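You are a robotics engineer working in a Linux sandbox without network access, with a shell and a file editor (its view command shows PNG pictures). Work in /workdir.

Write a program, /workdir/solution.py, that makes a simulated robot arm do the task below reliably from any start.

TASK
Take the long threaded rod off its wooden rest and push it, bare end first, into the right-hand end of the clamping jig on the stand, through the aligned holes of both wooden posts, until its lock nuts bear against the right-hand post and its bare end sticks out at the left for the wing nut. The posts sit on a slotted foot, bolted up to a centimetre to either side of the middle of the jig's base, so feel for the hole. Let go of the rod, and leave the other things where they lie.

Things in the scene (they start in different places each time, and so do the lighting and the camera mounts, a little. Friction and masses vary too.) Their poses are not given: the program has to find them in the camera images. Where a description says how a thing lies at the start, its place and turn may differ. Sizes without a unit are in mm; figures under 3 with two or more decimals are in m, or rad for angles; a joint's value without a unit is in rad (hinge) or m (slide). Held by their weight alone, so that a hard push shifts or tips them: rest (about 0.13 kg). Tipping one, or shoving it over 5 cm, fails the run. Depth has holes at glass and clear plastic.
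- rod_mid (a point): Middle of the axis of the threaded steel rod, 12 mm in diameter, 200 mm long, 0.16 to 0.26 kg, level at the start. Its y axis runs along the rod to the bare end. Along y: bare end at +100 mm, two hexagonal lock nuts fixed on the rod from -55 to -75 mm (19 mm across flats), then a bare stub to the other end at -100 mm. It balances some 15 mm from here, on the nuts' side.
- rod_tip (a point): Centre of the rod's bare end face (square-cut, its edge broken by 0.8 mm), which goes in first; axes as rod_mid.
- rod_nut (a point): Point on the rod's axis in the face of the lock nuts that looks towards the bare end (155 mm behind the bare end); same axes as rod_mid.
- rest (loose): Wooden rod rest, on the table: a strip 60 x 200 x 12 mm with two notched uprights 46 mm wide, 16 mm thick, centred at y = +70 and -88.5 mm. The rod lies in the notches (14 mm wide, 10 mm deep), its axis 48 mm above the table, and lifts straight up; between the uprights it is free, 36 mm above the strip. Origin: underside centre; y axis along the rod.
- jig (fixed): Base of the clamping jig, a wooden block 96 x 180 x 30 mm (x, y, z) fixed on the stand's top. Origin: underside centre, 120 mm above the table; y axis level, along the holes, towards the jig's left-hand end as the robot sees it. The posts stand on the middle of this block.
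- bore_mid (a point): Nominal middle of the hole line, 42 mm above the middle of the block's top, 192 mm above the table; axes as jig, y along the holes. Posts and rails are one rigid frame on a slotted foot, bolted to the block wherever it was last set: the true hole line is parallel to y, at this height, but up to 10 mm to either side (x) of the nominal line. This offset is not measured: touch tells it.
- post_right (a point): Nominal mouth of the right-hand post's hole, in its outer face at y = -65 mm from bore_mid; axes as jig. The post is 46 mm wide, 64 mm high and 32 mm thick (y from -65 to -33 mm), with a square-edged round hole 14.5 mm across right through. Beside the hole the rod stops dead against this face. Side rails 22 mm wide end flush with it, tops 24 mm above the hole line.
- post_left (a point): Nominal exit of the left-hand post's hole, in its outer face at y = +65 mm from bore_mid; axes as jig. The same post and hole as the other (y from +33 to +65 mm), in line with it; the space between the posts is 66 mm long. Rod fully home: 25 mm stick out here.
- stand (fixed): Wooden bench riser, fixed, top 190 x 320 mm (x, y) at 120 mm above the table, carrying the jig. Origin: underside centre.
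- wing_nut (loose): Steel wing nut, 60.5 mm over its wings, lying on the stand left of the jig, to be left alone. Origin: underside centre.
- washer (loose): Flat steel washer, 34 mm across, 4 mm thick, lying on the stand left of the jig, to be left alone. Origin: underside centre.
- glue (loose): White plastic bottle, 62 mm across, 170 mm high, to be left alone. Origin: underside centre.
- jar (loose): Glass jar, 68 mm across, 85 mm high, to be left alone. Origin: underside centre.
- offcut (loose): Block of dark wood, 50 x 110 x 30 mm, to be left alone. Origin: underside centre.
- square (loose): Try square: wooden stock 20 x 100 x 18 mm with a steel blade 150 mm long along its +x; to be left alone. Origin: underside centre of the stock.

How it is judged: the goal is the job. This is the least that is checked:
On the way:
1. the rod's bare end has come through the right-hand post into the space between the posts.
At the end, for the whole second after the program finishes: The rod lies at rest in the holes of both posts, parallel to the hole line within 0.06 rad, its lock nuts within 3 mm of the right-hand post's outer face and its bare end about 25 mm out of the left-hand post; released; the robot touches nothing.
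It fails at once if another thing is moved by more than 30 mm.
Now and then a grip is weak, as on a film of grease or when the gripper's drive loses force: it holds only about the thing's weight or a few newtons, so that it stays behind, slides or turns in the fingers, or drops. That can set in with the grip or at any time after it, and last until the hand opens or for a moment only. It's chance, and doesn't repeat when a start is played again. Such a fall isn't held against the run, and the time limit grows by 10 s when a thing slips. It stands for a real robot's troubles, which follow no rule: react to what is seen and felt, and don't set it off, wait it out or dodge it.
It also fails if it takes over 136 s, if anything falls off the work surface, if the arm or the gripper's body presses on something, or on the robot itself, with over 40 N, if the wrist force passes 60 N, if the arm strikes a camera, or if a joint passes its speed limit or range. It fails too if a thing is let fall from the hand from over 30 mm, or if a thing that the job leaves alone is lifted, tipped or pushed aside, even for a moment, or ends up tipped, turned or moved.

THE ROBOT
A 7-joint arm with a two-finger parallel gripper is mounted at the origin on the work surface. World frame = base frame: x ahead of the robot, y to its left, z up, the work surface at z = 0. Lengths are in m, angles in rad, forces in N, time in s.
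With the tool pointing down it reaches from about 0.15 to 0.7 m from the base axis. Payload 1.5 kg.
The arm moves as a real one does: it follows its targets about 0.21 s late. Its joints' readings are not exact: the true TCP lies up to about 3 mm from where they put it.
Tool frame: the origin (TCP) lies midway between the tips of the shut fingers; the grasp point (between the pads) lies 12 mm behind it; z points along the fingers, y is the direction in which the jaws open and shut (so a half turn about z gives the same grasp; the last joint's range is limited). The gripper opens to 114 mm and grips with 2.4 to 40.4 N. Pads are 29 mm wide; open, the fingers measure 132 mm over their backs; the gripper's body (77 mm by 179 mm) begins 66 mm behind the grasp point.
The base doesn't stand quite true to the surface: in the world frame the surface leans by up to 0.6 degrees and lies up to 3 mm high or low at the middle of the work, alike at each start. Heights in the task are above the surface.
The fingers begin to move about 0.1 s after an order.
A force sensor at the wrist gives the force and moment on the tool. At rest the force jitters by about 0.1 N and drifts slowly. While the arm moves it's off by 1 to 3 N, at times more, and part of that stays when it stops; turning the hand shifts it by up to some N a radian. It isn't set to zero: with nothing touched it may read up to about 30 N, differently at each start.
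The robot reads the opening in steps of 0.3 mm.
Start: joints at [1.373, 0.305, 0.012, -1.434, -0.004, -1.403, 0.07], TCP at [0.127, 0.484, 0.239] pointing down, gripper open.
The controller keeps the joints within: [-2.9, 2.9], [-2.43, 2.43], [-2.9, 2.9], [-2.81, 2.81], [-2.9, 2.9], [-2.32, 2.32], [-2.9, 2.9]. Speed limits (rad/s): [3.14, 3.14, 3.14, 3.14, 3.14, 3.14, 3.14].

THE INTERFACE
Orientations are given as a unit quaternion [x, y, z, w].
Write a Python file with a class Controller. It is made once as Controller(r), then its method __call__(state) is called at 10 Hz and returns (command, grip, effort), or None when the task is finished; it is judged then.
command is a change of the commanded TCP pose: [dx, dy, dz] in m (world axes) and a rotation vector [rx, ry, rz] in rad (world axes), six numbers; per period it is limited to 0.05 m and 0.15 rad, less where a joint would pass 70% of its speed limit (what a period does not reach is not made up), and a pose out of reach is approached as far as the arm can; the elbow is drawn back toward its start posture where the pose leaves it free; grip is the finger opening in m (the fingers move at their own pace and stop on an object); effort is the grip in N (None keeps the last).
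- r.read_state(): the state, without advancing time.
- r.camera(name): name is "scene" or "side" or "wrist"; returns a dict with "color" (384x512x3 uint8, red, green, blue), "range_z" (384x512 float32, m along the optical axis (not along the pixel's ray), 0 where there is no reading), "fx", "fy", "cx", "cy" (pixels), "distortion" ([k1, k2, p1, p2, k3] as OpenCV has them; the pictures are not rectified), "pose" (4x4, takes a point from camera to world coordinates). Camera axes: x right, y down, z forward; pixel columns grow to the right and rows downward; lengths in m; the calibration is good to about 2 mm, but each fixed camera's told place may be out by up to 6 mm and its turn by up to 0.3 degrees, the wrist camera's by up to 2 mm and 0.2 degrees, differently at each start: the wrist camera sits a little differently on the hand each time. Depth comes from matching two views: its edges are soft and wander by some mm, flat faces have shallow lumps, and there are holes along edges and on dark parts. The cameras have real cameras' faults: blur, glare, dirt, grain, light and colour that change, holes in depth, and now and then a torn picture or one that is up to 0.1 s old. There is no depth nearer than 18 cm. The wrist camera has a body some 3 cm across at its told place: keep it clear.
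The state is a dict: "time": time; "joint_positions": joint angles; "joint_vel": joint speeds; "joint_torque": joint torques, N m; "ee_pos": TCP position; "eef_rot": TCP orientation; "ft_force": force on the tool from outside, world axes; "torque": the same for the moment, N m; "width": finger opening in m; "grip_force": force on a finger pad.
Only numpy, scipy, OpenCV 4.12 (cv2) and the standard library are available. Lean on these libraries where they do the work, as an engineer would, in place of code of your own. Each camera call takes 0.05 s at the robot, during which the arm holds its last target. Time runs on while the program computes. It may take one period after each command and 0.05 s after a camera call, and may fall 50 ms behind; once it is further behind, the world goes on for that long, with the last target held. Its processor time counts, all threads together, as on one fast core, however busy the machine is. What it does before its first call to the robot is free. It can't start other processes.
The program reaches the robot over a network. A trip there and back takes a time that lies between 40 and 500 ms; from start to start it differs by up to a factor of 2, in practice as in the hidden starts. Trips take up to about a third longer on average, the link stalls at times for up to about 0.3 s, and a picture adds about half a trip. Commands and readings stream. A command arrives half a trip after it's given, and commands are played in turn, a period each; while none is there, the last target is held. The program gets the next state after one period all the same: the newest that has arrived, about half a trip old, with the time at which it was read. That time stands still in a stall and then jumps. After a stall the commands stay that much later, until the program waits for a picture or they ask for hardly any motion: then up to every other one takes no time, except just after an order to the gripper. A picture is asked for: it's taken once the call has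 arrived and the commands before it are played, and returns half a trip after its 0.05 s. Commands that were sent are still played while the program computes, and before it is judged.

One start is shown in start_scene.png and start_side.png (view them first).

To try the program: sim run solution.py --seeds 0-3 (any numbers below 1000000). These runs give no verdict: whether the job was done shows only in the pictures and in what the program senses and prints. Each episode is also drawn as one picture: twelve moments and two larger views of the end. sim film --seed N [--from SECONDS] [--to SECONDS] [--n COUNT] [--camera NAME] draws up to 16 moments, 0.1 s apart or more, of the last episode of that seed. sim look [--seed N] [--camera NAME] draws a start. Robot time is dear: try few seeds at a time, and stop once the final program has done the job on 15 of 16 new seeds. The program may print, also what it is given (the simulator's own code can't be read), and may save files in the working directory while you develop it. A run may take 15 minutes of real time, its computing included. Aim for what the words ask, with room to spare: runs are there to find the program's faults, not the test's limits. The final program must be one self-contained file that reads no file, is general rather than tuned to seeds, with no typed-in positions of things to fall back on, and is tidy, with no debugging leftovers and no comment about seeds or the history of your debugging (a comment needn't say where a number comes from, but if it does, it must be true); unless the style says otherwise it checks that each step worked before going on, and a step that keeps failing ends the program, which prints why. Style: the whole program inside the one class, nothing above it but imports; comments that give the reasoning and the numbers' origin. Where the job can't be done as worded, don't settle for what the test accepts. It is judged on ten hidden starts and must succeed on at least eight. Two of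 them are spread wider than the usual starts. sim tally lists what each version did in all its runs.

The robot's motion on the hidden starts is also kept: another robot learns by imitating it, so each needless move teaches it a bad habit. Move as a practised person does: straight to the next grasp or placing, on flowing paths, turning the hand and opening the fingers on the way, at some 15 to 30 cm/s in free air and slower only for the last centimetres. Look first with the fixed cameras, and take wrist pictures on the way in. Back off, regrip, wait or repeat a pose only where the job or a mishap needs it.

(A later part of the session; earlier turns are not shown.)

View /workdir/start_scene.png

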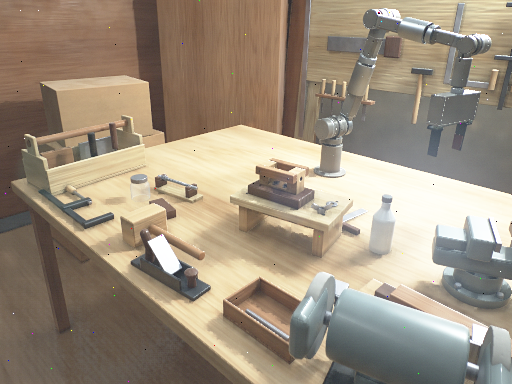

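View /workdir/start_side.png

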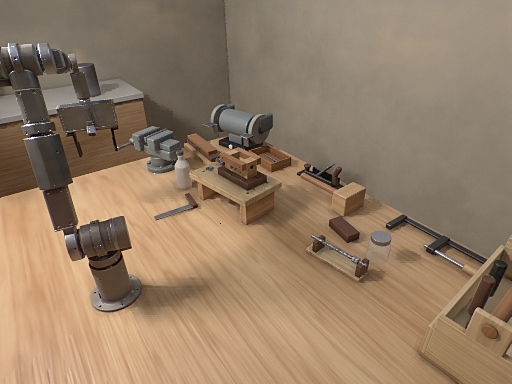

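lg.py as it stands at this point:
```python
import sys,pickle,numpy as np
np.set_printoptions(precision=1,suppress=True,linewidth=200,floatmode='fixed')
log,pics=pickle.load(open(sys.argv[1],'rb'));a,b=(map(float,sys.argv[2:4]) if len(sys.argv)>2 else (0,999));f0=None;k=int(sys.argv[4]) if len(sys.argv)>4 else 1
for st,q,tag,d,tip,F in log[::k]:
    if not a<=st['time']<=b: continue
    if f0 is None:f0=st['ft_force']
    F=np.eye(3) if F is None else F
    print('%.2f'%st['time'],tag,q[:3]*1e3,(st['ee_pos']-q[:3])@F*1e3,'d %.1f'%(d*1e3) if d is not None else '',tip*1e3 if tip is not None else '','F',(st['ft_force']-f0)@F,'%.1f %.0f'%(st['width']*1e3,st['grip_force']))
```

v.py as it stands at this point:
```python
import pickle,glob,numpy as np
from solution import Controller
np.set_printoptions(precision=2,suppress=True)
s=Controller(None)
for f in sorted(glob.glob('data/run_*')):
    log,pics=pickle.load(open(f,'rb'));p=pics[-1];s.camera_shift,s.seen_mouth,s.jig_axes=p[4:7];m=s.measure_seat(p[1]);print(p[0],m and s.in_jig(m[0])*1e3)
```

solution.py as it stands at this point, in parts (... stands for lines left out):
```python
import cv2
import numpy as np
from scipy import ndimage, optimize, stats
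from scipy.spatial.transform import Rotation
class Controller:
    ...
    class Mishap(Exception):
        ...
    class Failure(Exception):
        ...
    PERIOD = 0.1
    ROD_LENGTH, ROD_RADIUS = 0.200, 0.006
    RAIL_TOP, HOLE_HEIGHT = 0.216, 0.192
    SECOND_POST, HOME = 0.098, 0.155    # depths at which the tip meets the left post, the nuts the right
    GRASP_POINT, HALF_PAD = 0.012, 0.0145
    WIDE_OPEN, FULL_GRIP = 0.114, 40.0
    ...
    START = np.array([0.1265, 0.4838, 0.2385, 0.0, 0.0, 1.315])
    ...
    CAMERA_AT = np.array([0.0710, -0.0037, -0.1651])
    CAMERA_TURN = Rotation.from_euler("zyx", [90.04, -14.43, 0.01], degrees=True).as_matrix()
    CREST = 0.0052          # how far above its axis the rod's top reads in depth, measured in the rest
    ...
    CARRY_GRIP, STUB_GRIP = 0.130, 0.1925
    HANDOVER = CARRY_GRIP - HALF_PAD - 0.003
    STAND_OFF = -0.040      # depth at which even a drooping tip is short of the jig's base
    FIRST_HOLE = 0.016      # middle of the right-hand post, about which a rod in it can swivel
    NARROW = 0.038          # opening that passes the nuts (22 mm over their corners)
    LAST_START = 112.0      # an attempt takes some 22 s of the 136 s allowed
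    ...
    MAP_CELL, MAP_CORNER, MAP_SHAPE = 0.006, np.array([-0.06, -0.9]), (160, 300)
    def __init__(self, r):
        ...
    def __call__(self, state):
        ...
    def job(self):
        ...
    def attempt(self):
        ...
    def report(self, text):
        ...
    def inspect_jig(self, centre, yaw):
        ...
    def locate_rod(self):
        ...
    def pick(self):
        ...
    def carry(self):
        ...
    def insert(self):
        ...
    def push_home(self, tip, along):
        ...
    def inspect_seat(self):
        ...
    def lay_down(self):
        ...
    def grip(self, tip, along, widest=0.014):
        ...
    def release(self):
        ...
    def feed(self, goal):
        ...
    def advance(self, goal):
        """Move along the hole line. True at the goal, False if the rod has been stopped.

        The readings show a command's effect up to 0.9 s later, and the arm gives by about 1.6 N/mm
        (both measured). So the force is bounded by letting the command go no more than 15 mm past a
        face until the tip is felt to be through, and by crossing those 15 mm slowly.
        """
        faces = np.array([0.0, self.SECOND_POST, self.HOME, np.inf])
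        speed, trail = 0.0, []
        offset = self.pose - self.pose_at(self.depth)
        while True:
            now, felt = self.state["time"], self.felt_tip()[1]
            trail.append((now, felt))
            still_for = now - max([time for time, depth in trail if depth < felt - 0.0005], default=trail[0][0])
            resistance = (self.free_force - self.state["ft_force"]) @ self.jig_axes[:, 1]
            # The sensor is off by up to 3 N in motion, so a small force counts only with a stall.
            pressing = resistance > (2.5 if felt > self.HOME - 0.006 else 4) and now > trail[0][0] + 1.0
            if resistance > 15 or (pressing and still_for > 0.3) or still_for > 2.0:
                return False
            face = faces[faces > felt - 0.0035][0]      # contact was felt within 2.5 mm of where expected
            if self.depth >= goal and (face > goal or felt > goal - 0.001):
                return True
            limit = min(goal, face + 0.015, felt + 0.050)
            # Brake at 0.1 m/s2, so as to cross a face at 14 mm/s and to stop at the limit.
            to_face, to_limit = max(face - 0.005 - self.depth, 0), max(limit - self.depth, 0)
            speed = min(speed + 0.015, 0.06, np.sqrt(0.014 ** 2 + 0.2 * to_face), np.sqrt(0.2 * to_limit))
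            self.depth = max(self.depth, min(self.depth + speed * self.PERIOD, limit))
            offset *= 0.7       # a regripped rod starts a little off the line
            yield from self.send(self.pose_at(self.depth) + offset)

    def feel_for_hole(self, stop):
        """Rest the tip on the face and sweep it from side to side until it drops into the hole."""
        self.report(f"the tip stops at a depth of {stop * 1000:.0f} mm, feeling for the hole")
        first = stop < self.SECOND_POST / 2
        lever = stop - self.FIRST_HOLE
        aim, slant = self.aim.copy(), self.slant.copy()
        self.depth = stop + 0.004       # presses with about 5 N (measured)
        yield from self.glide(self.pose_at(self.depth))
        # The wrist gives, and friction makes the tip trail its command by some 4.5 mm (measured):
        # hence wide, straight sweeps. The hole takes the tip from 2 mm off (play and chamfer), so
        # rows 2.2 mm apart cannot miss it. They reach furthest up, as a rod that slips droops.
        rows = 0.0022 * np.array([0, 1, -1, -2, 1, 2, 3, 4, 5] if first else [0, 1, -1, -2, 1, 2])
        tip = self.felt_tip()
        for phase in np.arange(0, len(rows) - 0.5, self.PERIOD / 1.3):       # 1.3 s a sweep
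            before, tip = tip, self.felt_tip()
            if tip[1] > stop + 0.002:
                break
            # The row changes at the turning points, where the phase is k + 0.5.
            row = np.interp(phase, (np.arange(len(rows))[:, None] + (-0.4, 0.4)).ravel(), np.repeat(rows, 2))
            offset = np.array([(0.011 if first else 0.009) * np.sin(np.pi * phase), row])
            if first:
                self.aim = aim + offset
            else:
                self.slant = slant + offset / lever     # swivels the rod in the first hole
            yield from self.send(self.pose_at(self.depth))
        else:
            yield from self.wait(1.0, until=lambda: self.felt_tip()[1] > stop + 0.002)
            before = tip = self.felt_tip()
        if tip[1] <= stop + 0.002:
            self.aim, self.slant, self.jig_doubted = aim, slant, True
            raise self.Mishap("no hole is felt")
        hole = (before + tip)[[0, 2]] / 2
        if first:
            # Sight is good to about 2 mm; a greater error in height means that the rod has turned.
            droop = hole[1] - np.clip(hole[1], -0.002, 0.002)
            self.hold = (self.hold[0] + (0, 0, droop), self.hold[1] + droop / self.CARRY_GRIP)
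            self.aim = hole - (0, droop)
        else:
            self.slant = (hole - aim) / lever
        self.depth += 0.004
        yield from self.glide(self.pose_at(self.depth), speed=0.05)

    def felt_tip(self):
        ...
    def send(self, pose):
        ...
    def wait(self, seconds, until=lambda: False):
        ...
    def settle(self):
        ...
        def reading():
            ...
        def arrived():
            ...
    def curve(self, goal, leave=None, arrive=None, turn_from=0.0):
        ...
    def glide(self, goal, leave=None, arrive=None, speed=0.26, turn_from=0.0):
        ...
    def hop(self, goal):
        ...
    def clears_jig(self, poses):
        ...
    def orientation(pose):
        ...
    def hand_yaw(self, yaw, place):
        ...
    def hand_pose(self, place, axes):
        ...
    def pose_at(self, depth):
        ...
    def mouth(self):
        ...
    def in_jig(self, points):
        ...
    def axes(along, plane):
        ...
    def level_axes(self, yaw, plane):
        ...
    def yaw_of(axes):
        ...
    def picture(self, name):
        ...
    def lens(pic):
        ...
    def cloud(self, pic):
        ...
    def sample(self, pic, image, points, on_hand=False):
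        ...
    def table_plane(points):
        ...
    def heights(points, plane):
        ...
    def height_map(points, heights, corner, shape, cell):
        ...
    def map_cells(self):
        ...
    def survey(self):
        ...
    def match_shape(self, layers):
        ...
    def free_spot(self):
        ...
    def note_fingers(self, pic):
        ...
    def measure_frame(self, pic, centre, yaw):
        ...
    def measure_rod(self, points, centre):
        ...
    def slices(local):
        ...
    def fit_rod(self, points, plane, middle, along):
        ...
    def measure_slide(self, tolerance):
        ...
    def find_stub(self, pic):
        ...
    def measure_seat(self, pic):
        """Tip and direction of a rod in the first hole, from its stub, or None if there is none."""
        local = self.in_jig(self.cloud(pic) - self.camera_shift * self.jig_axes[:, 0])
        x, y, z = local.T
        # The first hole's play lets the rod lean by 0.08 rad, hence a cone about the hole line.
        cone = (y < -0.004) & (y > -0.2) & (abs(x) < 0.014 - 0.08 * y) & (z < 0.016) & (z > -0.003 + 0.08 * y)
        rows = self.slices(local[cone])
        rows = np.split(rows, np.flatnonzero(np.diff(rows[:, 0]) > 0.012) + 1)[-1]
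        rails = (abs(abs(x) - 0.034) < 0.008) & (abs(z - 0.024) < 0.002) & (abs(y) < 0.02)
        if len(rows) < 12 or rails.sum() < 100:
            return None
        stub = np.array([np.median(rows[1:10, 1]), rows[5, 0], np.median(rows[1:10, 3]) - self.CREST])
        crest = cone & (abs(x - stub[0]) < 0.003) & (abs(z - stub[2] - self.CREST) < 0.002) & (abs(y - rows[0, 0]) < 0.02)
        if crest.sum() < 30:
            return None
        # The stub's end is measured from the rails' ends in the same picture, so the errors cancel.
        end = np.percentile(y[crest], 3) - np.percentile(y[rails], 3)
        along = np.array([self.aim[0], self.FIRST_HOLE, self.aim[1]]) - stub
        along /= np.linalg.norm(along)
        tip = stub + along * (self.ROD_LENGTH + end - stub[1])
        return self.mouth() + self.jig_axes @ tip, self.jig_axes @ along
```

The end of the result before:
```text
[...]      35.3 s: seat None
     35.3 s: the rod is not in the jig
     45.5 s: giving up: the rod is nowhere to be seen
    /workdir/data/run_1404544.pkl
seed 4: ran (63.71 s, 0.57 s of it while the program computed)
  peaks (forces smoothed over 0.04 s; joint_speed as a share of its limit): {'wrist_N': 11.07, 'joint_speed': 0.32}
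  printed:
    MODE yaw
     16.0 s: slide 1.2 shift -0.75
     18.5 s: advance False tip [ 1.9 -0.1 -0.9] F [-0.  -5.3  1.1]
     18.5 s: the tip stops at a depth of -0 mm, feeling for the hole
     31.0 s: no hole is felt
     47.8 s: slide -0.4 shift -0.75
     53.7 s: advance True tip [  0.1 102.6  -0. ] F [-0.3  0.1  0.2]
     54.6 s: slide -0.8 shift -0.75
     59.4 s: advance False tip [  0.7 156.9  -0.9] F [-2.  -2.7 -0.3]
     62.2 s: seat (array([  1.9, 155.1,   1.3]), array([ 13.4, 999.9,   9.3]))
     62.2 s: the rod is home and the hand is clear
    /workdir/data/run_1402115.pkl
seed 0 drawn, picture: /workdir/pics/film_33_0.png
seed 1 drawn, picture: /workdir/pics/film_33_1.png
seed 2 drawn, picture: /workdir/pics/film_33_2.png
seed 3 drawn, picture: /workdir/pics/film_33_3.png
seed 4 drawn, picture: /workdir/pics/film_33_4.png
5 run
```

```bash
cd /workdir; python3 lg.py data/run_1402115.pkl 11.5 31 2 | cut -c1-150; sim film --seed 4 --from 13 --to 34 --n 12 --camera side
```

```text
11.59 pick/glide [ 588.7 -369.6   34.1] [-14.5  21.8  88.8]   F [0.0 0.0 0.0] 52.0 0
11.78 pick/grip/wait [ 588.7 -369.6   33.9] [-9.2 12.6 66.0]   F [ 0.7 -0.2 -0.2] 38.5 0
11.97 pick/grip/wait [ 588.7 -369.6   33.9] [-3.8  4.5 41.2]   F [ 0.7 -0.3  0.8] 38.2 0
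12.20 pick/grip/wait [ 588.7 -369.6   33.9] [-1.7 -1.8 13.9]   F [ 0.4 -0.0 -0.3] 38.2 0
12.38 pick/grip/wait [ 588.7 -369.6   33.9] [-0.2 -0.1  3.6]   F [ 0.5 -0.5  0.3] 38.2 0
12.57 pick/grip/wait [ 588.7 -369.6   33.9] [0.5 1.0 1.0]   F [ 0.3 -0.2 -0.1] 28.3 0
12.77 carry/carry/glide [ 588.7 -369.6   34.3] [-0.5  1.3  0.0]  [ 101.8 -418.8 -130.1] F [0.3 0.2 1.1] 11.2 40
12.99 carry/carry/glide [ 588.4 -368.4   47.1] [  0.2  -0.2 -12.8]  [ 101.9 -418.8 -130.2] F [-0.4  0.7  3.3] 11.2 40
13.18 carry/carry/glide [ 585.2 -353.6   80.2] [  8.0 -15.1 -45.9]  [ 102.3 -419.3 -130.7] F [-0.1  0.8  3.3] 11.2 40
13.40 carry/carry/glide [ 577.3 -317.0  111.8] [ 26.4 -49.2 -76.6]  [ 102.5 -419.5 -131.2] F [-0.0  1.0  3.4] 11.2 40
13.59 carry/carry/glide [ 567.9 -273.0  132.5] [ 48.2 -89.5 -96.0]  [ 102.5 -419.6 -131.3] F [0.2 1.2 3.3] 11.2 40
13.79 carry/carry/glide [ 558.1 -226.4  146.9] [  66.4 -131.0 -104.9]  [  98.5 -418.5 -126.3] F [ 0.2 -0.6 -3.3] 11.2 40
13.96 carry/carry/glide [ 548.2 -178.8  157.0] [  85.8 -172.1  -87.7]  [  95.3 -416.0 -101.5] F [-0.7 -2.3 -2.1] 11.2 40
14.08 carry/carry/glide [ 538.4 -130.7  164.2] [ 106.6 -197.8  -69.3]  [  92.3 -398.6  -78.2] F [ 1.2  2.0 -2.2] 11.2 40
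14.39 carry/carry/glide [528.9 -82.2 169.2] [ 100.8 -184.7  -34.1]  [  68.9 -337.6  -39.3] F [ 1.1 -0.5 -1.5] 11.2 40
14.58 carry/carry/glide [520.1 -33.8 172.3] [ 102.0 -188.4  -21.1]  [  55.3 -292.5  -24.5] F [ 0.6 -0.5 -0.6] 11.2 40
14.74 carry/carry/glide [514.6   2.6 173.6] [  99.6 -187.6  -12.7]  [  45.2 -254.0  -15.7] F [ 0.7 -0.9 -2.1] 11.2 40
14.96 carry/carry/glide [514.1  15.4 173.8] [  78.7 -151.9   -4.7]  [  32.8 -200.6   -7.2] F [ 0.5 -0.2 -1.8] 11.2 40
15.18 insert/feed/advance/advance [514.6  17.2 173.9] [  53.4 -104.7    0.1] d -38.5 [  0.4 -41.2   1.4] F [ 1.8 -0.3 -3.4] 11.2 40
16.17 insert/feed/advance/advance [516.8  24.4 174.1] [ 0.2 -9.6  0.9] d -31.0 [  0.3 -40.6   0.9] F [ 1.9 -1.0 -1.7] 11.2 40
16.38 insert/feed/advance/advance [520.2  35.9 174.5] [  0.1 -21.3   0.7] d -19.0 [  0.1 -40.3   0.8] F [ 1.9 -1.1 -1.8] 11.2 40
16.51 insert/feed/advance/advance [523.0  45.3 174.9] [  0.1 -31.0   0.7] d -9.2 [  0.1 -40.2   0.7] F [ 1.9 -1.1 -1.8] 11.2 40
16.82 insert/feed/advance/advance [524.5  50.2 175.1] [ -0.3 -34.6   0.6] d -4.0 [ -0.2 -38.6   0.6] F [ 1.9 -1.1 -1.5] 11.2 40
17.02 insert/feed/advance/advance [525.3  52.9 175.2] [ -1.0 -32.8  -0.5] d -1.2 [ -0.4 -34.0  -0.6] F [ 2.5 -0.9 -1.8] 11.2 40
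17.23 insert/feed/advance/advance [526.1  55.6 175.3] [ -0.5 -22.7  -0.2] d 1.6 [ -0.4 -21.1  -0.2] F [ 2.3 -1.2 -1.6] 11.2 40
17.41 insert/feed/advance/advance [526.9  58.3 175.4] [ -1.0 -13.9  -0.2] d 4.4 [-1.6 -9.5 -0.1] F [ 2.0 -0.8 -1.8] 11.2 40
17.59 insert/feed/advance/advance [527.7  61.0 175.4] [ -0.4 -12.4  -0.1] d 7.2 [-0.6 -5.2 -0.1] F [ 2.0 -0.7 -1.8] 11.2 40
17.82 insert/feed/advance/advance [528.5  63.7 175.5] [ -0.0 -11.8  -0.0] d 10.0 [-0.0 -1.8 -0.0] F [ 2.1 -1.2 -1.5] 11.2 40
18.00 insert/feed/advance/advance [529.3  66.3 175.6] [  0.1 -13.2   0.0] d 12.8 [ 0.1 -0.4 -0.1] F [ 1.8 -1.6 -1.7] 11.2 40
18.18 insert/feed/advance/advance [530.0  68.4 175.7] [  1.0 -15.3   0.2] d 15.0 [ 1.8 -0.3 -0.3] F [ 1.7 -2.9 -1.4] 11.2 40
18.39 insert/feed/advance/advance [530.0  68.4 175.7] [  1.9 -15.2   0.5] d 15.0 [ 1.9 -0.1 -0.7] F [ 2.3 -4.7 -1.2] 11.2 40
18.54 insert/feed/feel_for_hole/glide [528.4  63.1 175.5] [ 1.6 -9.6  0.5] d 3.9 [ 2.0 -0.0 -1.1] F [ 1.9 -7.6 -0.5] 11.2 40
18.82 insert/feed/feel_for_hole/glide [526.8  57.8 175.3] [ 1.7 -4.0  0.5] d 3.9 [ 2.3  0.1 -1.6] F [  1.5 -10.5  -0.0] 11.2 40
19.02 insert/feed/feel_for_hole [529.3  57.1 175.3] [-0.9 -4.0  0.6] d 3.9 [ 2.5  0.1 -2.0] F [  1.0 -11.8   0.5] 11.2 40
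19.21 insert/feed/feel_for_hole [533.8  55.8 175.3] [-5.5 -4.0  0.6] d 3.9 [ 2.7  0.2 -2.1] F [  1.0 -12.0   0.5] 11.2 40
19.41 insert/feed/feel_for_hole [536.7  54.9 175.3] [-8.3 -4.0  0.5] d 3.9 [ 2.7  0.1 -2.1] F [  1.2 -11.5   0.3] 11.2 40
19.60 insert/feed/feel_for_hole [537.2  54.7 176.8] [-8.1 -4.1 -1.8] d 3.9 [ 2.9 -0.0 -2.0] F [ 1.3 -7.9 -0.4] 11.2 40
19.76 insert/feed/feel_for_hole [535.5  55.2 177.5] [-6.1 -4.1 -2.9] d 3.9 [ 2.9 -0.1 -2.1] F [ 1.6 -6.6 -0.8] 11.2 40
19.91 insert/feed/feel_for_hole [531.7  56.3 177.5] [-1.9 -4.1 -2.9] d 3.9 [ 3.0 -0.1 -1.9] F [ 1.3 -6.0 -1.0] 11.2 40
20.18 insert/feed/feel_for_hole [526.8  57.8 177.5] [ 7.4 -4.0 -2.7] d 3.9 [ 6.8  0.1 -1.6] F [ 1.3 -6.0 -1.4] 11.2 40
20.41 insert/feed/feel_for_hole [521.9  59.2 177.6] [14.7 -3.9 -2.1] d 3.9 [ 9.1  0.2 -1.0] F [ 1.5 -5.7 -2.0] 11.2 40
20.61 insert/feed/feel_for_hole [518.1  60.4 177.6] [18.8 -3.8 -1.6] d 3.9 [ 9.3  0.2 -0.5] F [ 1.5 -6.1 -2.1] 11.2 40
20.82 insert/feed/feel_for_hole [516.3  61.0 176.2] [20.2 -3.9 -0.4] d 3.9 [ 9.2  0.2 -0.7] F [ 1.7 -6.0 -2.1] 11.2 40
21.00 insert/feed/feel_for_hole [517.0  60.9 173.2] [16.3 -3.8  3.2] d 3.9 [7.8 0.2 0.1] F [ 3.2 -6.3 -2.3] 11.2 40
21.18 insert/feed/feel_for_hole [519.8  60.0 173.2] [ 9.0 -3.9  4.0] d 3.9 [3.5 0.1 1.0] F [ 3.3 -6.8 -1.8] 11.2 40
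21.42 insert/feed/feel_for_hole [524.3  58.7 173.1] [-1.0 -4.0  4.2] d 3.9 [-1.8  0.0  1.1] F [ 3.6 -7.4 -1.6] 11.2 40
21.59 insert/feed/feel_for_hole [529.3  57.2 173.1] [-8.7 -4.1  3.9] d 3.9 [-4.3 -0.1  0.8] F [ 3.4 -7.8 -1.0] 11.2 40
21.82 insert/feed/feel_for_hole [533.8  55.8 173.1] [-14.5  -4.2   2.0] d 3.9 [-5.6 -0.2 -1.1] F [ 3.0 -8.1 -0.5] 11.2 40
22.02 insert/feed/feel_for_hole [536.7  55.0 173.1] [-17.3  -4.2   2.0] d 3.9 [-5.4 -0.2 -1.1] F [ 3.1 -8.0 -0.2] 11.2 40
22.18 insert/feed/feel_for_hole [537.3  54.8 171.6] [-16.9  -4.3   3.1] d 3.9 [-4.9 -0.2 -1.6] F [ 2.0 -8.4  0.0] 11.2 40
22.38 insert/feed/feel_for_hole [535.5  55.4 170.9] [-11.5  -4.3   3.3] d 3.9 [-3.0 -0.2 -2.1] F [ 1.8 -7.9 -0.9] 11.2 40
22.52 insert/feed/feel_for_hole [531.7  56.5 170.9] [-4.6 -4.2  2.9] d 3.9 [-0.1 -0.1 -2.5] F [ 1.1 -7.5 -1.5] 11.2 40
22.82 insert/feed/feel_for_hole [526.8  58.0 170.9] [ 6.5 -4.0  2.6] d 3.9 [ 5.8  0.0 -2.7] F [ 0.6 -7.7 -1.4] 11.2 40
22.99 insert/feed/feel_for_hole [521.9  59.5 171.0] [13.3 -4.0  2.1] d 3.9 [ 7.6  0.0 -3.3] F [ 0.9 -7.6 -1.1] 11.2 40
23.19 insert/feed/feel_for_hole [518.2  60.6 171.0] [17.7 -4.0  1.7] d 3.9 [ 8.0  0.0 -3.6] F [ 0.9 -7.8 -1.1] 11.2 40
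23.42 insert/feed/feel_for_hole [516.4  61.1 173.0] [19.5 -4.1 -1.6] d 3.9 [ 8.4 -0.0 -4.8] F [ 1.6 -7.5 -0.6] 11.2 40
23.56 insert/feed/feel_for_hole [516.9  60.7 177.6] [16.7 -4.1 -6.5] d 3.9 [ 7.9 -0.1 -5.0] F [ 2.1 -7.5 -0.5] 11.2 40
23.80 insert/feed/feel_for_hole [519.8  59.9 177.6] [ 8.7 -4.1 -6.7] d 3.9 [ 3.3 -0.1 -5.3] F [ 3.8 -8.0 -1.0] 11.2 40
24.02 insert/feed/feel_for_hole [524.3  58.5 177.5] [-0.9 -4.2 -6.8] d 3.9 [-1.7 -0.2 -5.5] F [ 3.7 -7.5 -1.5] 11.2 40
24.20 insert/feed/feel_for_hole [529.3  57.0 177.5] [-8.9 -4.2 -6.3] d 3.9 [-4.4 -0.2 -5.0] F [ 3.6 -7.7 -2.2] 11.2 40
24.37 insert/feed/feel_for_hole [533.8  55.7 177.5] [-15.4  -4.3  -4.5] d 3.9 [-6.4 -0.2 -3.3] F [ 3.3 -7.2 -2.3] 11.2 40
24.58 insert/feed/feel_for_hole [536.6  54.8 177.5] [-19.6  -4.2  -3.1] d 3.9 [-7.8 -0.2 -2.0] F [ 2.6 -6.6 -2.9] 11.2 40
24.81 insert/feed/feel_for_hole [537.2  54.6 179.0] [-17.7  -4.1  -1.9] d 3.9 [-7.2 -0.1  0.7] F [ 2.1 -7.8 -2.5] 11.2 40
25.01 insert/feed/feel_for_hole [535.4  55.1 179.7] [-11.7  -4.1  -2.1] d 3.9 [-3.3 -0.0  1.3] F [ 0.8 -8.2 -1.7] 11.2 40
25.21 insert/feed/feel_for_hole [531.7  56.2 179.7] [-2.7 -4.0 -1.9] d 3.9 [1.8 0.1 1.6] F [ 1.0 -7.2 -1.5] 11.2 40
25.42 insert/feed/feel_for_hole [526.8  57.7 179.7] [ 6.4 -3.8 -1.8] d 3.9 [5.8 0.2 1.7] F [ 0.9 -7.4 -1.8] 11.2 40
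25.59 insert/feed/feel_for_hole [521.9  59.2 179.7] [13.3 -3.8 -1.3] d 3.9 [7.6 0.3 2.2] F [ 1.1 -7.2 -2.1] 11.2 40
25.82 insert/feed/feel_for_hole [518.1  60.3 179.8] [17.3 -3.7 -0.7] d 3.9 [7.8 0.3 2.7] F [ 1.4 -7.2 -2.3] 11.2 40
25.98 insert/feed/feel_for_hole [516.3  60.8 180.4] [19.1 -3.8 -1.5] d 3.9 [7.8 0.3 2.6] F [ 1.6 -7.0 -2.0] 11.2 40
26.18 insert/feed/feel_for_hole [516.9  60.6 182.0] [15.8 -3.8 -3.1] d 3.9 [7.0 0.3 2.6] F [ 2.4 -7.0 -2.1] 11.2 40
26.39 insert/feed/feel_for_hole [519.8  59.7 182.0] [ 8.6 -3.8 -2.6] d 3.9 [3.1 0.2 3.1] F [ 2.9 -7.7 -2.0] 11.2 40
26.56 insert/feed/feel_for_hole [524.2  58.4 181.9] [ 0.2 -3.9 -2.5] d 3.9 [-0.5  0.1  3.2] F [ 3.7 -7.7 -1.9] 11.2 40
26.77 insert/feed/feel_for_hole [529.3  56.9 181.9] [-8.6 -4.0 -2.3] d 3.9 [-4.2  0.0  3.4] F [ 3.8 -7.5 -2.1] 11.2 40
26.97 insert/feed/feel_for_hole [533.7  55.5 181.9] [-14.4  -4.0  -1.6] d 3.9 [-5.4  0.0  4.1] F [ 3.5 -7.5 -2.4] 11.2 40
27.20 insert/feed/feel_for_hole [536.6  54.7 181.9] [-18.4  -4.0  -1.5] d 3.9 [-6.4 -0.0  4.2] F [ 3.4 -7.1 -2.1] 11.2 40
27.41 insert/feed/feel_for_hole [537.2  54.4 183.4] [-17.6  -3.9  -1.6] d 3.9 [-5.9  0.1  5.5] F [ 1.8 -7.6 -2.8] 11.2 40
27.62 insert/feed/feel_for_hole [535.4  54.9 184.1] [-11.4  -3.8  -2.1] d 3.9 [-3.2  0.2  5.7] F [ 0.8 -8.0 -1.7] 11.2 40
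27.81 insert/feed/feel_for_hole [531.6  56.1 184.1] [-2.8 -3.6 -1.8] d 3.9 [1.7 0.4 6.1] F [ 0.6 -7.4 -1.5] 11.2 40
28.00 insert/feed/feel_for_hole [526.7  57.5 184.1] [ 6.2 -3.6 -1.8] d 3.9 [5.5 0.4 6.1] F [ 0.7 -7.6 -1.5] 11.2 40
28.21 insert/feed/feel_for_hole [521.8  59.0 184.1] [13.4 -3.6 -1.1] d 3.9 [7.7 0.4 6.8] F [ 0.9 -7.3 -2.1] 11.2 40
28.41 insert/feed/feel_for_hole [518.1  60.1 184.2] [17.4 -3.6 -0.7] d 3.9 [7.8 0.5 7.2] F [ 1.4 -7.2 -2.1] 11.2 40
28.62 insert/feed/feel_for_hole [516.3  60.7 184.8] [18.8 -3.6 -1.5] d 3.9 [7.6 0.4 7.1] F [ 1.4 -6.9 -2.2] 11.2 40
28.82 insert/feed/feel_for_hole [516.9  60.4 186.4] [15.3 -3.6 -3.0] d 3.9 [6.7 0.4 7.2] F [ 3.3 -6.8 -2.4] 11.2 40
28.99 insert/feed/feel_for_hole [519.7  59.6 186.4] [ 8.6 -3.5 -2.5] d 3.9 [3.0 0.5 7.7] F [ 3.3 -7.0 -1.7] 11.2 40
29.18 insert/feed/feel_for_hole [524.2  58.2 186.3] [-0.2 -3.4 -2.2] d 3.9 [-1.1  0.6  8.0] F [ 3.7 -7.2 -1.0] 11.2 40
29.42 insert/feed/feel_for_hole [529.2  56.7 186.3] [-9.0 -3.7 -1.9] d 3.9 [-4.6  0.3  8.3] F [ 3.7 -7.3 -1.4] 11.2 40
29.62 insert/feed/feel_for_hole [533.7  55.4 186.3] [-14.4  -3.7  -1.3] d 3.9 [-5.5  0.3  8.9] F [ 3.2 -7.1 -1.8] 11.2 40
29.82 insert/feed/feel_for_hole [536.6  54.5 186.3] [-18.2  -3.8  -1.1] d 3.9 [-6.2  0.2  9.0] F [ 3.6 -7.1 -2.0] 11.2 40
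29.97 insert/feed/feel_for_hole/wait [537.2  54.3 186.3] [-17.8  -3.6   0.1] d 3.9 [-5.8  0.4 10.1] F [ 2.5 -7.6 -2.6] 11.2 40
30.22 insert/feed/feel_for_hole/wait [537.2  54.3 186.3] [-13.2  -3.5   0.1] d 3.9 [-2.9  0.5 10.2] F [ 1.3 -6.9 -1.9] 11.2 40
30.40 insert/feed/feel_for_hole/wait [537.2  54.3 186.3] [-8.7 -3.1  0.6] d 3.9 [ 1.4  0.9 10.8] F [ 0.7 -7.0 -1.5] 11.2 40
30.57 insert/feed/feel_for_hole/wait [537.2  54.3 186.3] [-5.1 -3.3  0.4] d 3.9 [ 5.0  0.7 10.6] F [ 1.4 -7.2 -1.3] 11.2 40
30.82 insert/feed/feel_for_hole/wait [537.2  54.3 186.3] [-2.6 -3.4  0.4] d 3.9 [ 7.7  0.6 10.6] F [ 1.2 -7.3 -1.5] 11.2 40
picture: /workdir/pics/part_0_4.png
```

```bash
cd /workdir; cat > v.py <<'E'
import pickle,glob,numpy as np,cv2
log,pics=pickle.load(open('data/run_1402115.pkl','rb'))
print([(p[0],round(p[2]['time'],1)) for p in pics])
r=[cv2.resize(p[1]['color'][70:335,195:335,::-1],None,fx=3,fy=3,interpolation=cv2.INTER_CUBIC) for p in pics if 'carry' in p[0] or 'insert' in p[0]]
cv2.imwrite('pics/a.png',np.hstack(r))
from solution import Controller
s=Controller(None)
for p in pics:
    if 'inspect_jig' in p[0]:
        m=s.measure_frame(p[1],np.array([.577,.241]),-.26);print(m[0]*1e3,np.degrees(s.yaw_of(m[1])),s.plane)
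    print(p[0],p[3],p[5])
E
python3 v.py; sim film --seed 4 --from 17 --to 19 --n 2 --camera side
```

View /workdir/pics/a.png

```text
[('scene', 0.6), ('side', 1.4), ('inspect_jig/wait', 6.0), ('pick/locate_rod/wait', 10.3), ('carry/carry/glide', 16.0), ('inspect_jig/wait', 39.9), ('pick/locate_rod/wait', 43.0), ('carry/carry/glide', 47.8), ('insert/feed/advance/advance', 54.6), ('inspect_seat/wait', 62.2)]
scene None None
side None None
[561.79351228 177.06986301 191.13998739] -14.396338854444336 [-0.00065068  0.00500329 -0.00120501]
inspect_jig/wait None None
pick/locate_rod/wait None [0.56179351 0.17706986 0.19113999]
carry/carry/glide (array([-0.12869632,  0.        , -0.01121446]), np.float64(0.002197682953911134)) [0.56179351 0.17706986 0.19113999]
[561.50743803 176.36434006 190.92826397] -14.601170945581677 [-0.00128894  0.00605735 -0.00122671]
inspect_jig/wait None [0.56179351 0.17706986 0.19113999]
pick/locate_rod/wait None [0.56150744 0.17636434 0.19092826]
carry/carry/glide (array([-0.13043149,  0.        , -0.00516111]), np.float64(-0.00036358428363064617)) [0.56150744 0.17636434 0.19092826]
insert/feed/advance/advance (array([-0.13043149,  0.        , -0.00516111]), np.float64(-0.00036358428363064617)) [0.56150744 0.17636434 0.19092826]
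inspect_seat/wait None [0.56150744 0.17636434 0.19092826]
picture: /workdir/pics/part_1_4.png
```

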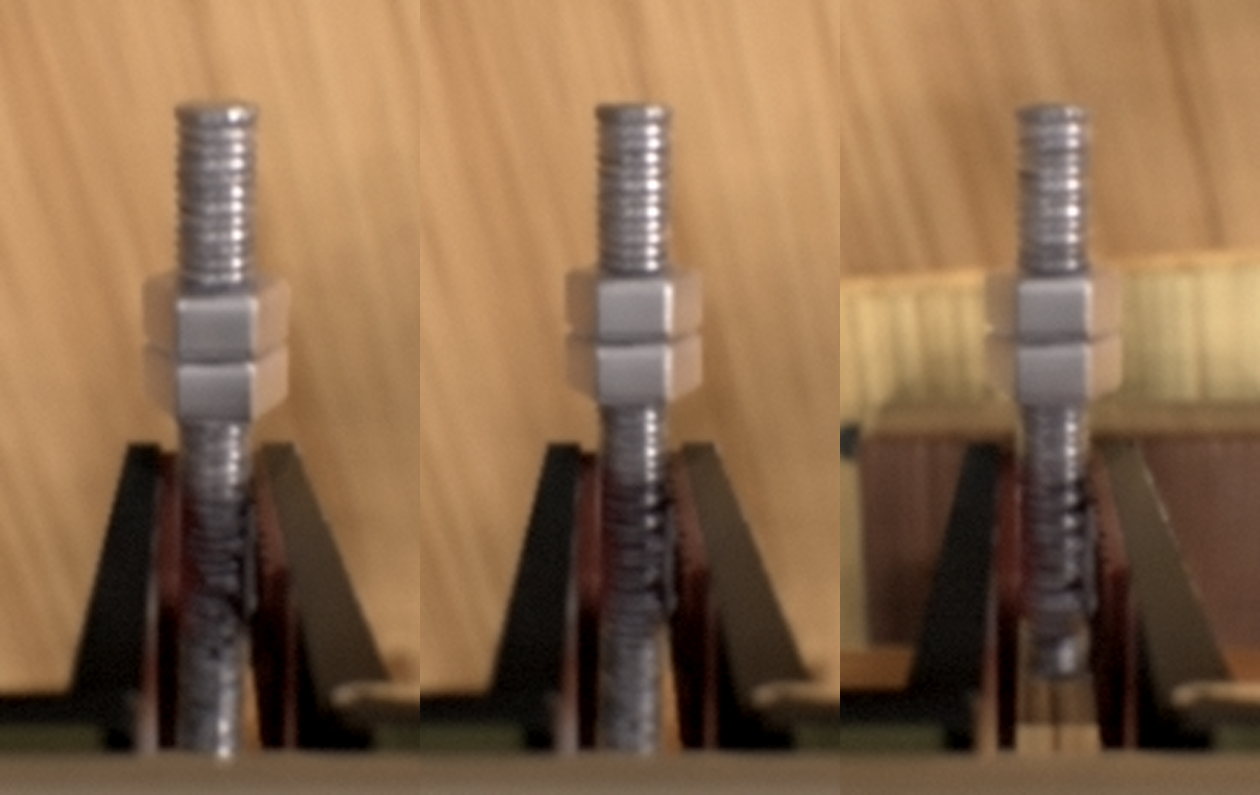

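```bash
cd /workdir; python3 - <<'E'
s=open('solution.py').read()
def rep(a,b):
    global s
    assert s.count(a)==1,a
    s=s.replace(a,b)
rep('''        # hence wide, straight sweeps. The hole takes the tip from 2 mm off (play and chamfer), so
        # rows 2.2 mm apart cannot miss it. They reach furthest up, as a rod that slips droops.
        rows = 0.0022 * np.array([0, 1, -1, -2, 1, 2, 3, 4, 5] if first else [0, 1, -1, -2, 1, 2])
''','''        # hence wide, straight sweeps. Their rows are well within the hole's 2.5 mm of play, and
        # reach furthest up, as a rod that slips droops.
        rows = 0.0017 * np.array([0, 1, 2, 0, -1, -2, -3, 1, 3, 4, 5, 6][:12 if first else 9])
''')
rep("self.PERIOD / 1.3):       # 1.3 s a sweep","self.PERIOD / 1.3):       # 18 mm in 1.3 s")
rep("np.array([(0.011 if first else 0.009) * np.sin(np.pi * phase), row])","np.array([0.009 * np.arcsin(np.sin(np.pi * phase)) / (np.pi / 2), row])")
rep('''            resistance = (self.free_force - self.state["ft_force"]) @ self.jig_axes[:, 1]
''','''            force = (self.state["ft_force"] - self.free_force) @ self.jig_axes
            resistance = -force[1]
''')
rep('''            offset *= 0.7       # a regripped''','''            if felt > 0.005:
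                # Yield to the hole's wall beyond the sensor's error, slowly because of the delay.
                side = force[[0, 2]]
                self.aim = self.aim + 0.0006 * self.PERIOD * np.clip(side - np.clip(side, -1.5, 1.5), -4, 4)
            offset *= 0.7       # a regripped''')
rep("(z < 0.016) & (z > -0.003 + 0.08 * y)","(z < 0.018) & (z > -0.005 + 0.08 * y)")
rep("(abs(z - 0.024) < 0.002) & (abs(y) < 0.02)","(abs(z - 0.024) < 0.004) & (abs(y) < 0.02)")
rep("np.array([self.aim[0], self.FIRST_HOLE, self.aim[1]]) - stub","np.array([0, self.FIRST_HOLE, -0.001]) - stub      # the rod lies low in the hole")
open('solution.py','w').write(s)
E
rm data/run_*; python3 mk.py; sim run dev.py --seeds 10-21 | grep -v -e drawn -e printed
```

```text
seed 10: ran (29.02 s, 0.69 s of it while the program computed)
  peaks (forces smoothed over 0.04 s; joint_speed as a share of its limit): {'wrist_N': 7.4, 'joint_speed': 0.39}
     13.8 s: slide -0.4 shift 0.50
     19.2 s: advance True tip [  0.  103.8   0.1] F [-0.5  0.3 -0.1]
     20.0 s: slide -0.4 shift 0.50
     24.9 s: advance False tip [  0.9 156.1  -1.3] F [ 0.4 -2.7 -1.5]
     27.5 s: seat (array([  0.8, 156.1,  -0.4]), array([   5.6, 1000. ,    4.6]))
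     27.5 s: the rod is home and the hand is clear
    /workdir/data/run_1389160.pkl
seed 11: ran (30.19 s, 0.54 s of it while the program computed)
  peaks (forces smoothed over 0.04 s; joint_speed as a share of its limit): {'wrist_N': 9.13, 'joint_speed': 0.32}
     15.1 s: slide 0.8 shift -1.60
     20.5 s: advance True tip [  0. 103.  -0.] F [-0.  -0.3 -0. ]
     21.3 s: slide 0.8 shift -1.60
     25.9 s: advance False tip [  0.6 155.   -1.6] F [-1.6 -2.9 -0.1]
     28.6 s: seat (array([ -0.6, 155.5,  -1.7]), array([  -4.5, 1000. ,   -4.9]))
     28.6 s: the rod is home and the hand is clear
    /workdir/data/run_1380742.pkl
seed 12: ran (26.69 s, 0.4 s of it while the program computed)
  peaks (forces smoothed over 0.04 s; joint_speed as a share of its limit): {'wrist_N': 10.39, 'joint_speed': 0.33}
     12.7 s: slide 0.8 shift -0.85
     17.7 s: advance True tip [  0.  104.1   0. ] F [-0.1 -0.3  0. ]
     18.2 s: slide 0.8 shift -0.85
     22.7 s: advance False tip [  0.9 155.   -1.6] F [-1.5 -3.4 -1.1]
     25.2 s: seat (array([ -0.8, 155.5,  -1.1]), array([  -6.1, 1000. ,   -0.5]))
     25.2 s: the rod is home and the hand is clear
    /workdir/data/run_1392547.pkl
seed 13: ran (31.05 s, 0.61 s of it while the program computed)
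  peaks (forces smoothed over 0.04 s; joint_speed as a share of its limit): {'wrist_N': 8.01, 'joint_speed': 0.29}
     15.4 s: slide 0.8 shift -1.90
     20.9 s: advance True tip [  0.  102.5   0. ] F [ 0.4  0.3 -0.1]
     22.0 s: slide 0.8 shift -1.90
     26.8 s: advance False tip [  0.8 155.   -1.6] F [-1.2 -3.4 -0.8]
     29.5 s: seat (array([  1.4, 154.9,  -0.4]), array([ 10.2, 999.9,   4.6]))
     29.5 s: the rod is home and the hand is clear
    /workdir/data/run_1410187.pkl
seed 14: ran (29.84 s, 0.42 s of it while the program computed)
  peaks (forces smoothed over 0.04 s; joint_speed as a share of its limit): {'wrist_N': 7.99, 'joint_speed': 0.25}
     14.7 s: slide -0.4 shift -1.20
     20.1 s: advance True tip [ -0.1 102.4   0.1] F [-0.1  0.4  0.4]
     21.0 s: slide -0.4 shift -1.20
     25.7 s: advance False tip [  0.6 156.2  -1.1] F [-0.1 -2.8 -1.8]
     28.3 s: seat (array([  1.7, 155.1,  -0.1]), array([ 12.1, 999.9,   6.6]))
     28.3 s: the rod is home and the hand is clear
    /workdir/data/run_1404760.pkl
seed 15: ran (28.31 s, 0.43 s of it while the program computed)
  peaks (forces smoothed over 0.04 s; joint_speed as a share of its limit): {'wrist_N': 9.56, 'joint_speed': 0.31}
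     14.4 s: slide 0.4 shift 0.95
     19.7 s: advance True tip [ -0.1 103.6   0. ] F [-0.1 -0.6 -0.1]
     20.3 s: slide 0.4 shift 0.95
     24.4 s: advance False tip [  0.3 155.4  -1. ] F [-2.  -2.8 -0. ]
     26.9 s: seat (array([  2.2, 156. ,  -2.2]), array([ 15.9, 999.8,  -8.8]))
     26.9 s: the rod is home and the hand is clear
    /workdir/data/run_1387921.pkl
seed 16: ran (26.05 s, 0.31 s of it while the program computed)
  peaks (forces smoothed over 0.04 s; joint_speed as a share of its limit): {'wrist_N': 6.11, 'joint_speed': 0.45}
     12.4 s: slide 0.4 shift -0.40
     17.4 s: advance True tip [  0.  103.6   0. ] F [ 0.4  0.1 -0. ]
     17.9 s: slide 0.0 shift -0.40
     22.1 s: advance False tip [  0.6 155.6  -1.2] F [ 0.  -3.4 -1.7]
     24.6 s: seat (array([  1.4, 155.5,  -0.9]), array([ 10.2, 999.9,   0.6]))
     24.6 s: the rod is home and the hand is clear
    /workdir/data/run_1410268.pkl
seed 17: ran (25.79 s, 0.26 s of it while the program computed)
  peaks (forces smoothed over 0.04 s; joint_speed as a share of its limit): {'wrist_N': 7.86, 'joint_speed': 0.31}
     12.0 s: slide -1.6 shift -0.55
     17.0 s: advance True tip [ -0.  104.9  -0.1] F [-0.1  0.4 -0.2]
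     17.5 s: slide -1.6 shift -0.55
     22.0 s: advance False tip [  0.6 157.3  -0.9] F [ 0.6 -2.8 -2. ]
     24.3 s: seat (array([  2.3, 155.6,  -0.1]), array([ 16.7, 999.8,   6.2]))
     24.3 s: the rod is home and the hand is clear
    /workdir/data/run_1398936.pkl
seed 18: ran (34.05 s, 0.65 s of it while the program computed)
  peaks (forces smoothed over 0.04 s; joint_speed as a share of its limit): {'wrist_N': 8.49, 'joint_speed': 0.32}
     14.3 s: slide -1.6 shift -1.05
     16.8 s: advance False tip [ 0.1  2.4 -1.1] F [-0.3 -4.3  0.4]
     16.8 s: the tip stops at a depth of 2 mm, feeling for the hole
     24.6 s: advance True tip [  0.  104.8   2.5] F [-0.1  0.2 -0.1]
     25.2 s: slide -1.6 shift -1.05
     30.2 s: advance False tip [  0.9 157.7   1.4] F [-1.1 -2.6 -0.1]
     32.6 s: seat (array([ -0.1, 155.3,  -0.5]), array([  -1. , 1000. ,    3.9]))
     32.6 s: the rod is home and the hand is clear
    /workdir/data/run_1398349.pkl
seed 19: ran (43.96 s, 0.79 s of it while the program computed)
  peaks (forces smoothed over 0.04 s; joint_speed as a share of its limit): {'wrist_N': 9.44, 'joint_speed': 0.31}
     13.4 s: slide -0.4 shift 0.25
     15.8 s: advance False tip [ 0.3  1.3 -0.6] F [ 0.2 -4.4  0.7]
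     15.8 s: the tip stops at a depth of 1 mm, feeling for the hole
     35.4 s: advance True tip [ -1.1 104.6   2. ] F [ 0.1 -0.4  0.2]
     36.0 s: slide -1.2 shift 0.25
     40.2 s: advance True tip [ -0.7 158.5   1.8] F [ 0.2 -1.1  0.4]
     42.5 s: seat (array([  0.6, 154.9,  -0.5]), array([   4.7, 1000. ,    3.8]))
     42.5 s: the rod is home and the hand is clear
    /workdir/data/run_1414727.pkl
seed 20: ran (27.27 s, 0.45 s of it while the program computed)
  peaks (forces smoothed over 0.04 s; joint_speed as a share of its limit): {'wrist_N': 6.87, 'joint_speed': 0.24}
     13.7 s: slide 0.0 shift -0.80
     18.7 s: advance True tip [ -0.1 104.6   0.1] F [-0.2  0.2 -0.1]
     19.3 s: slide 0.0 shift -0.80
     23.4 s: advance False tip [  0.6 155.5  -1.1] F [-0.1 -2.9 -1.6]
     25.8 s: seat (array([  1. , 155.1,  -0.6]), array([   7.3, 1000. ,    2.6]))
     25.8 s: the rod is home and the hand is clear
    /workdir/data/run_1398221.pkl
seed 21: ran (29.86 s, 0.35 s of it while the program computed)
  peaks (forces smoothed over 0.04 s; joint_speed as a share of its limit): {'wrist_N': 9.8, 'joint_speed': 0.3}
     14.7 s: slide 0.8 shift -1.05
     20.1 s: advance True tip [  0.  102.5   0. ] F [ 0.1 -0.1 -0.1]
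     21.0 s: slide 0.8 shift -1.05
     25.6 s: advance False tip [  1.  155.   -1.6] F [-1.8 -3.7 -0.1]
     28.3 s: seat (array([  2. , 155.9,  -1.4]), array([ 14.2, 999.9,  -3.1]))
     28.3 s: the rod is home and the hand is clear
    /workdir/data/run_1387174.pkl
12 run
```

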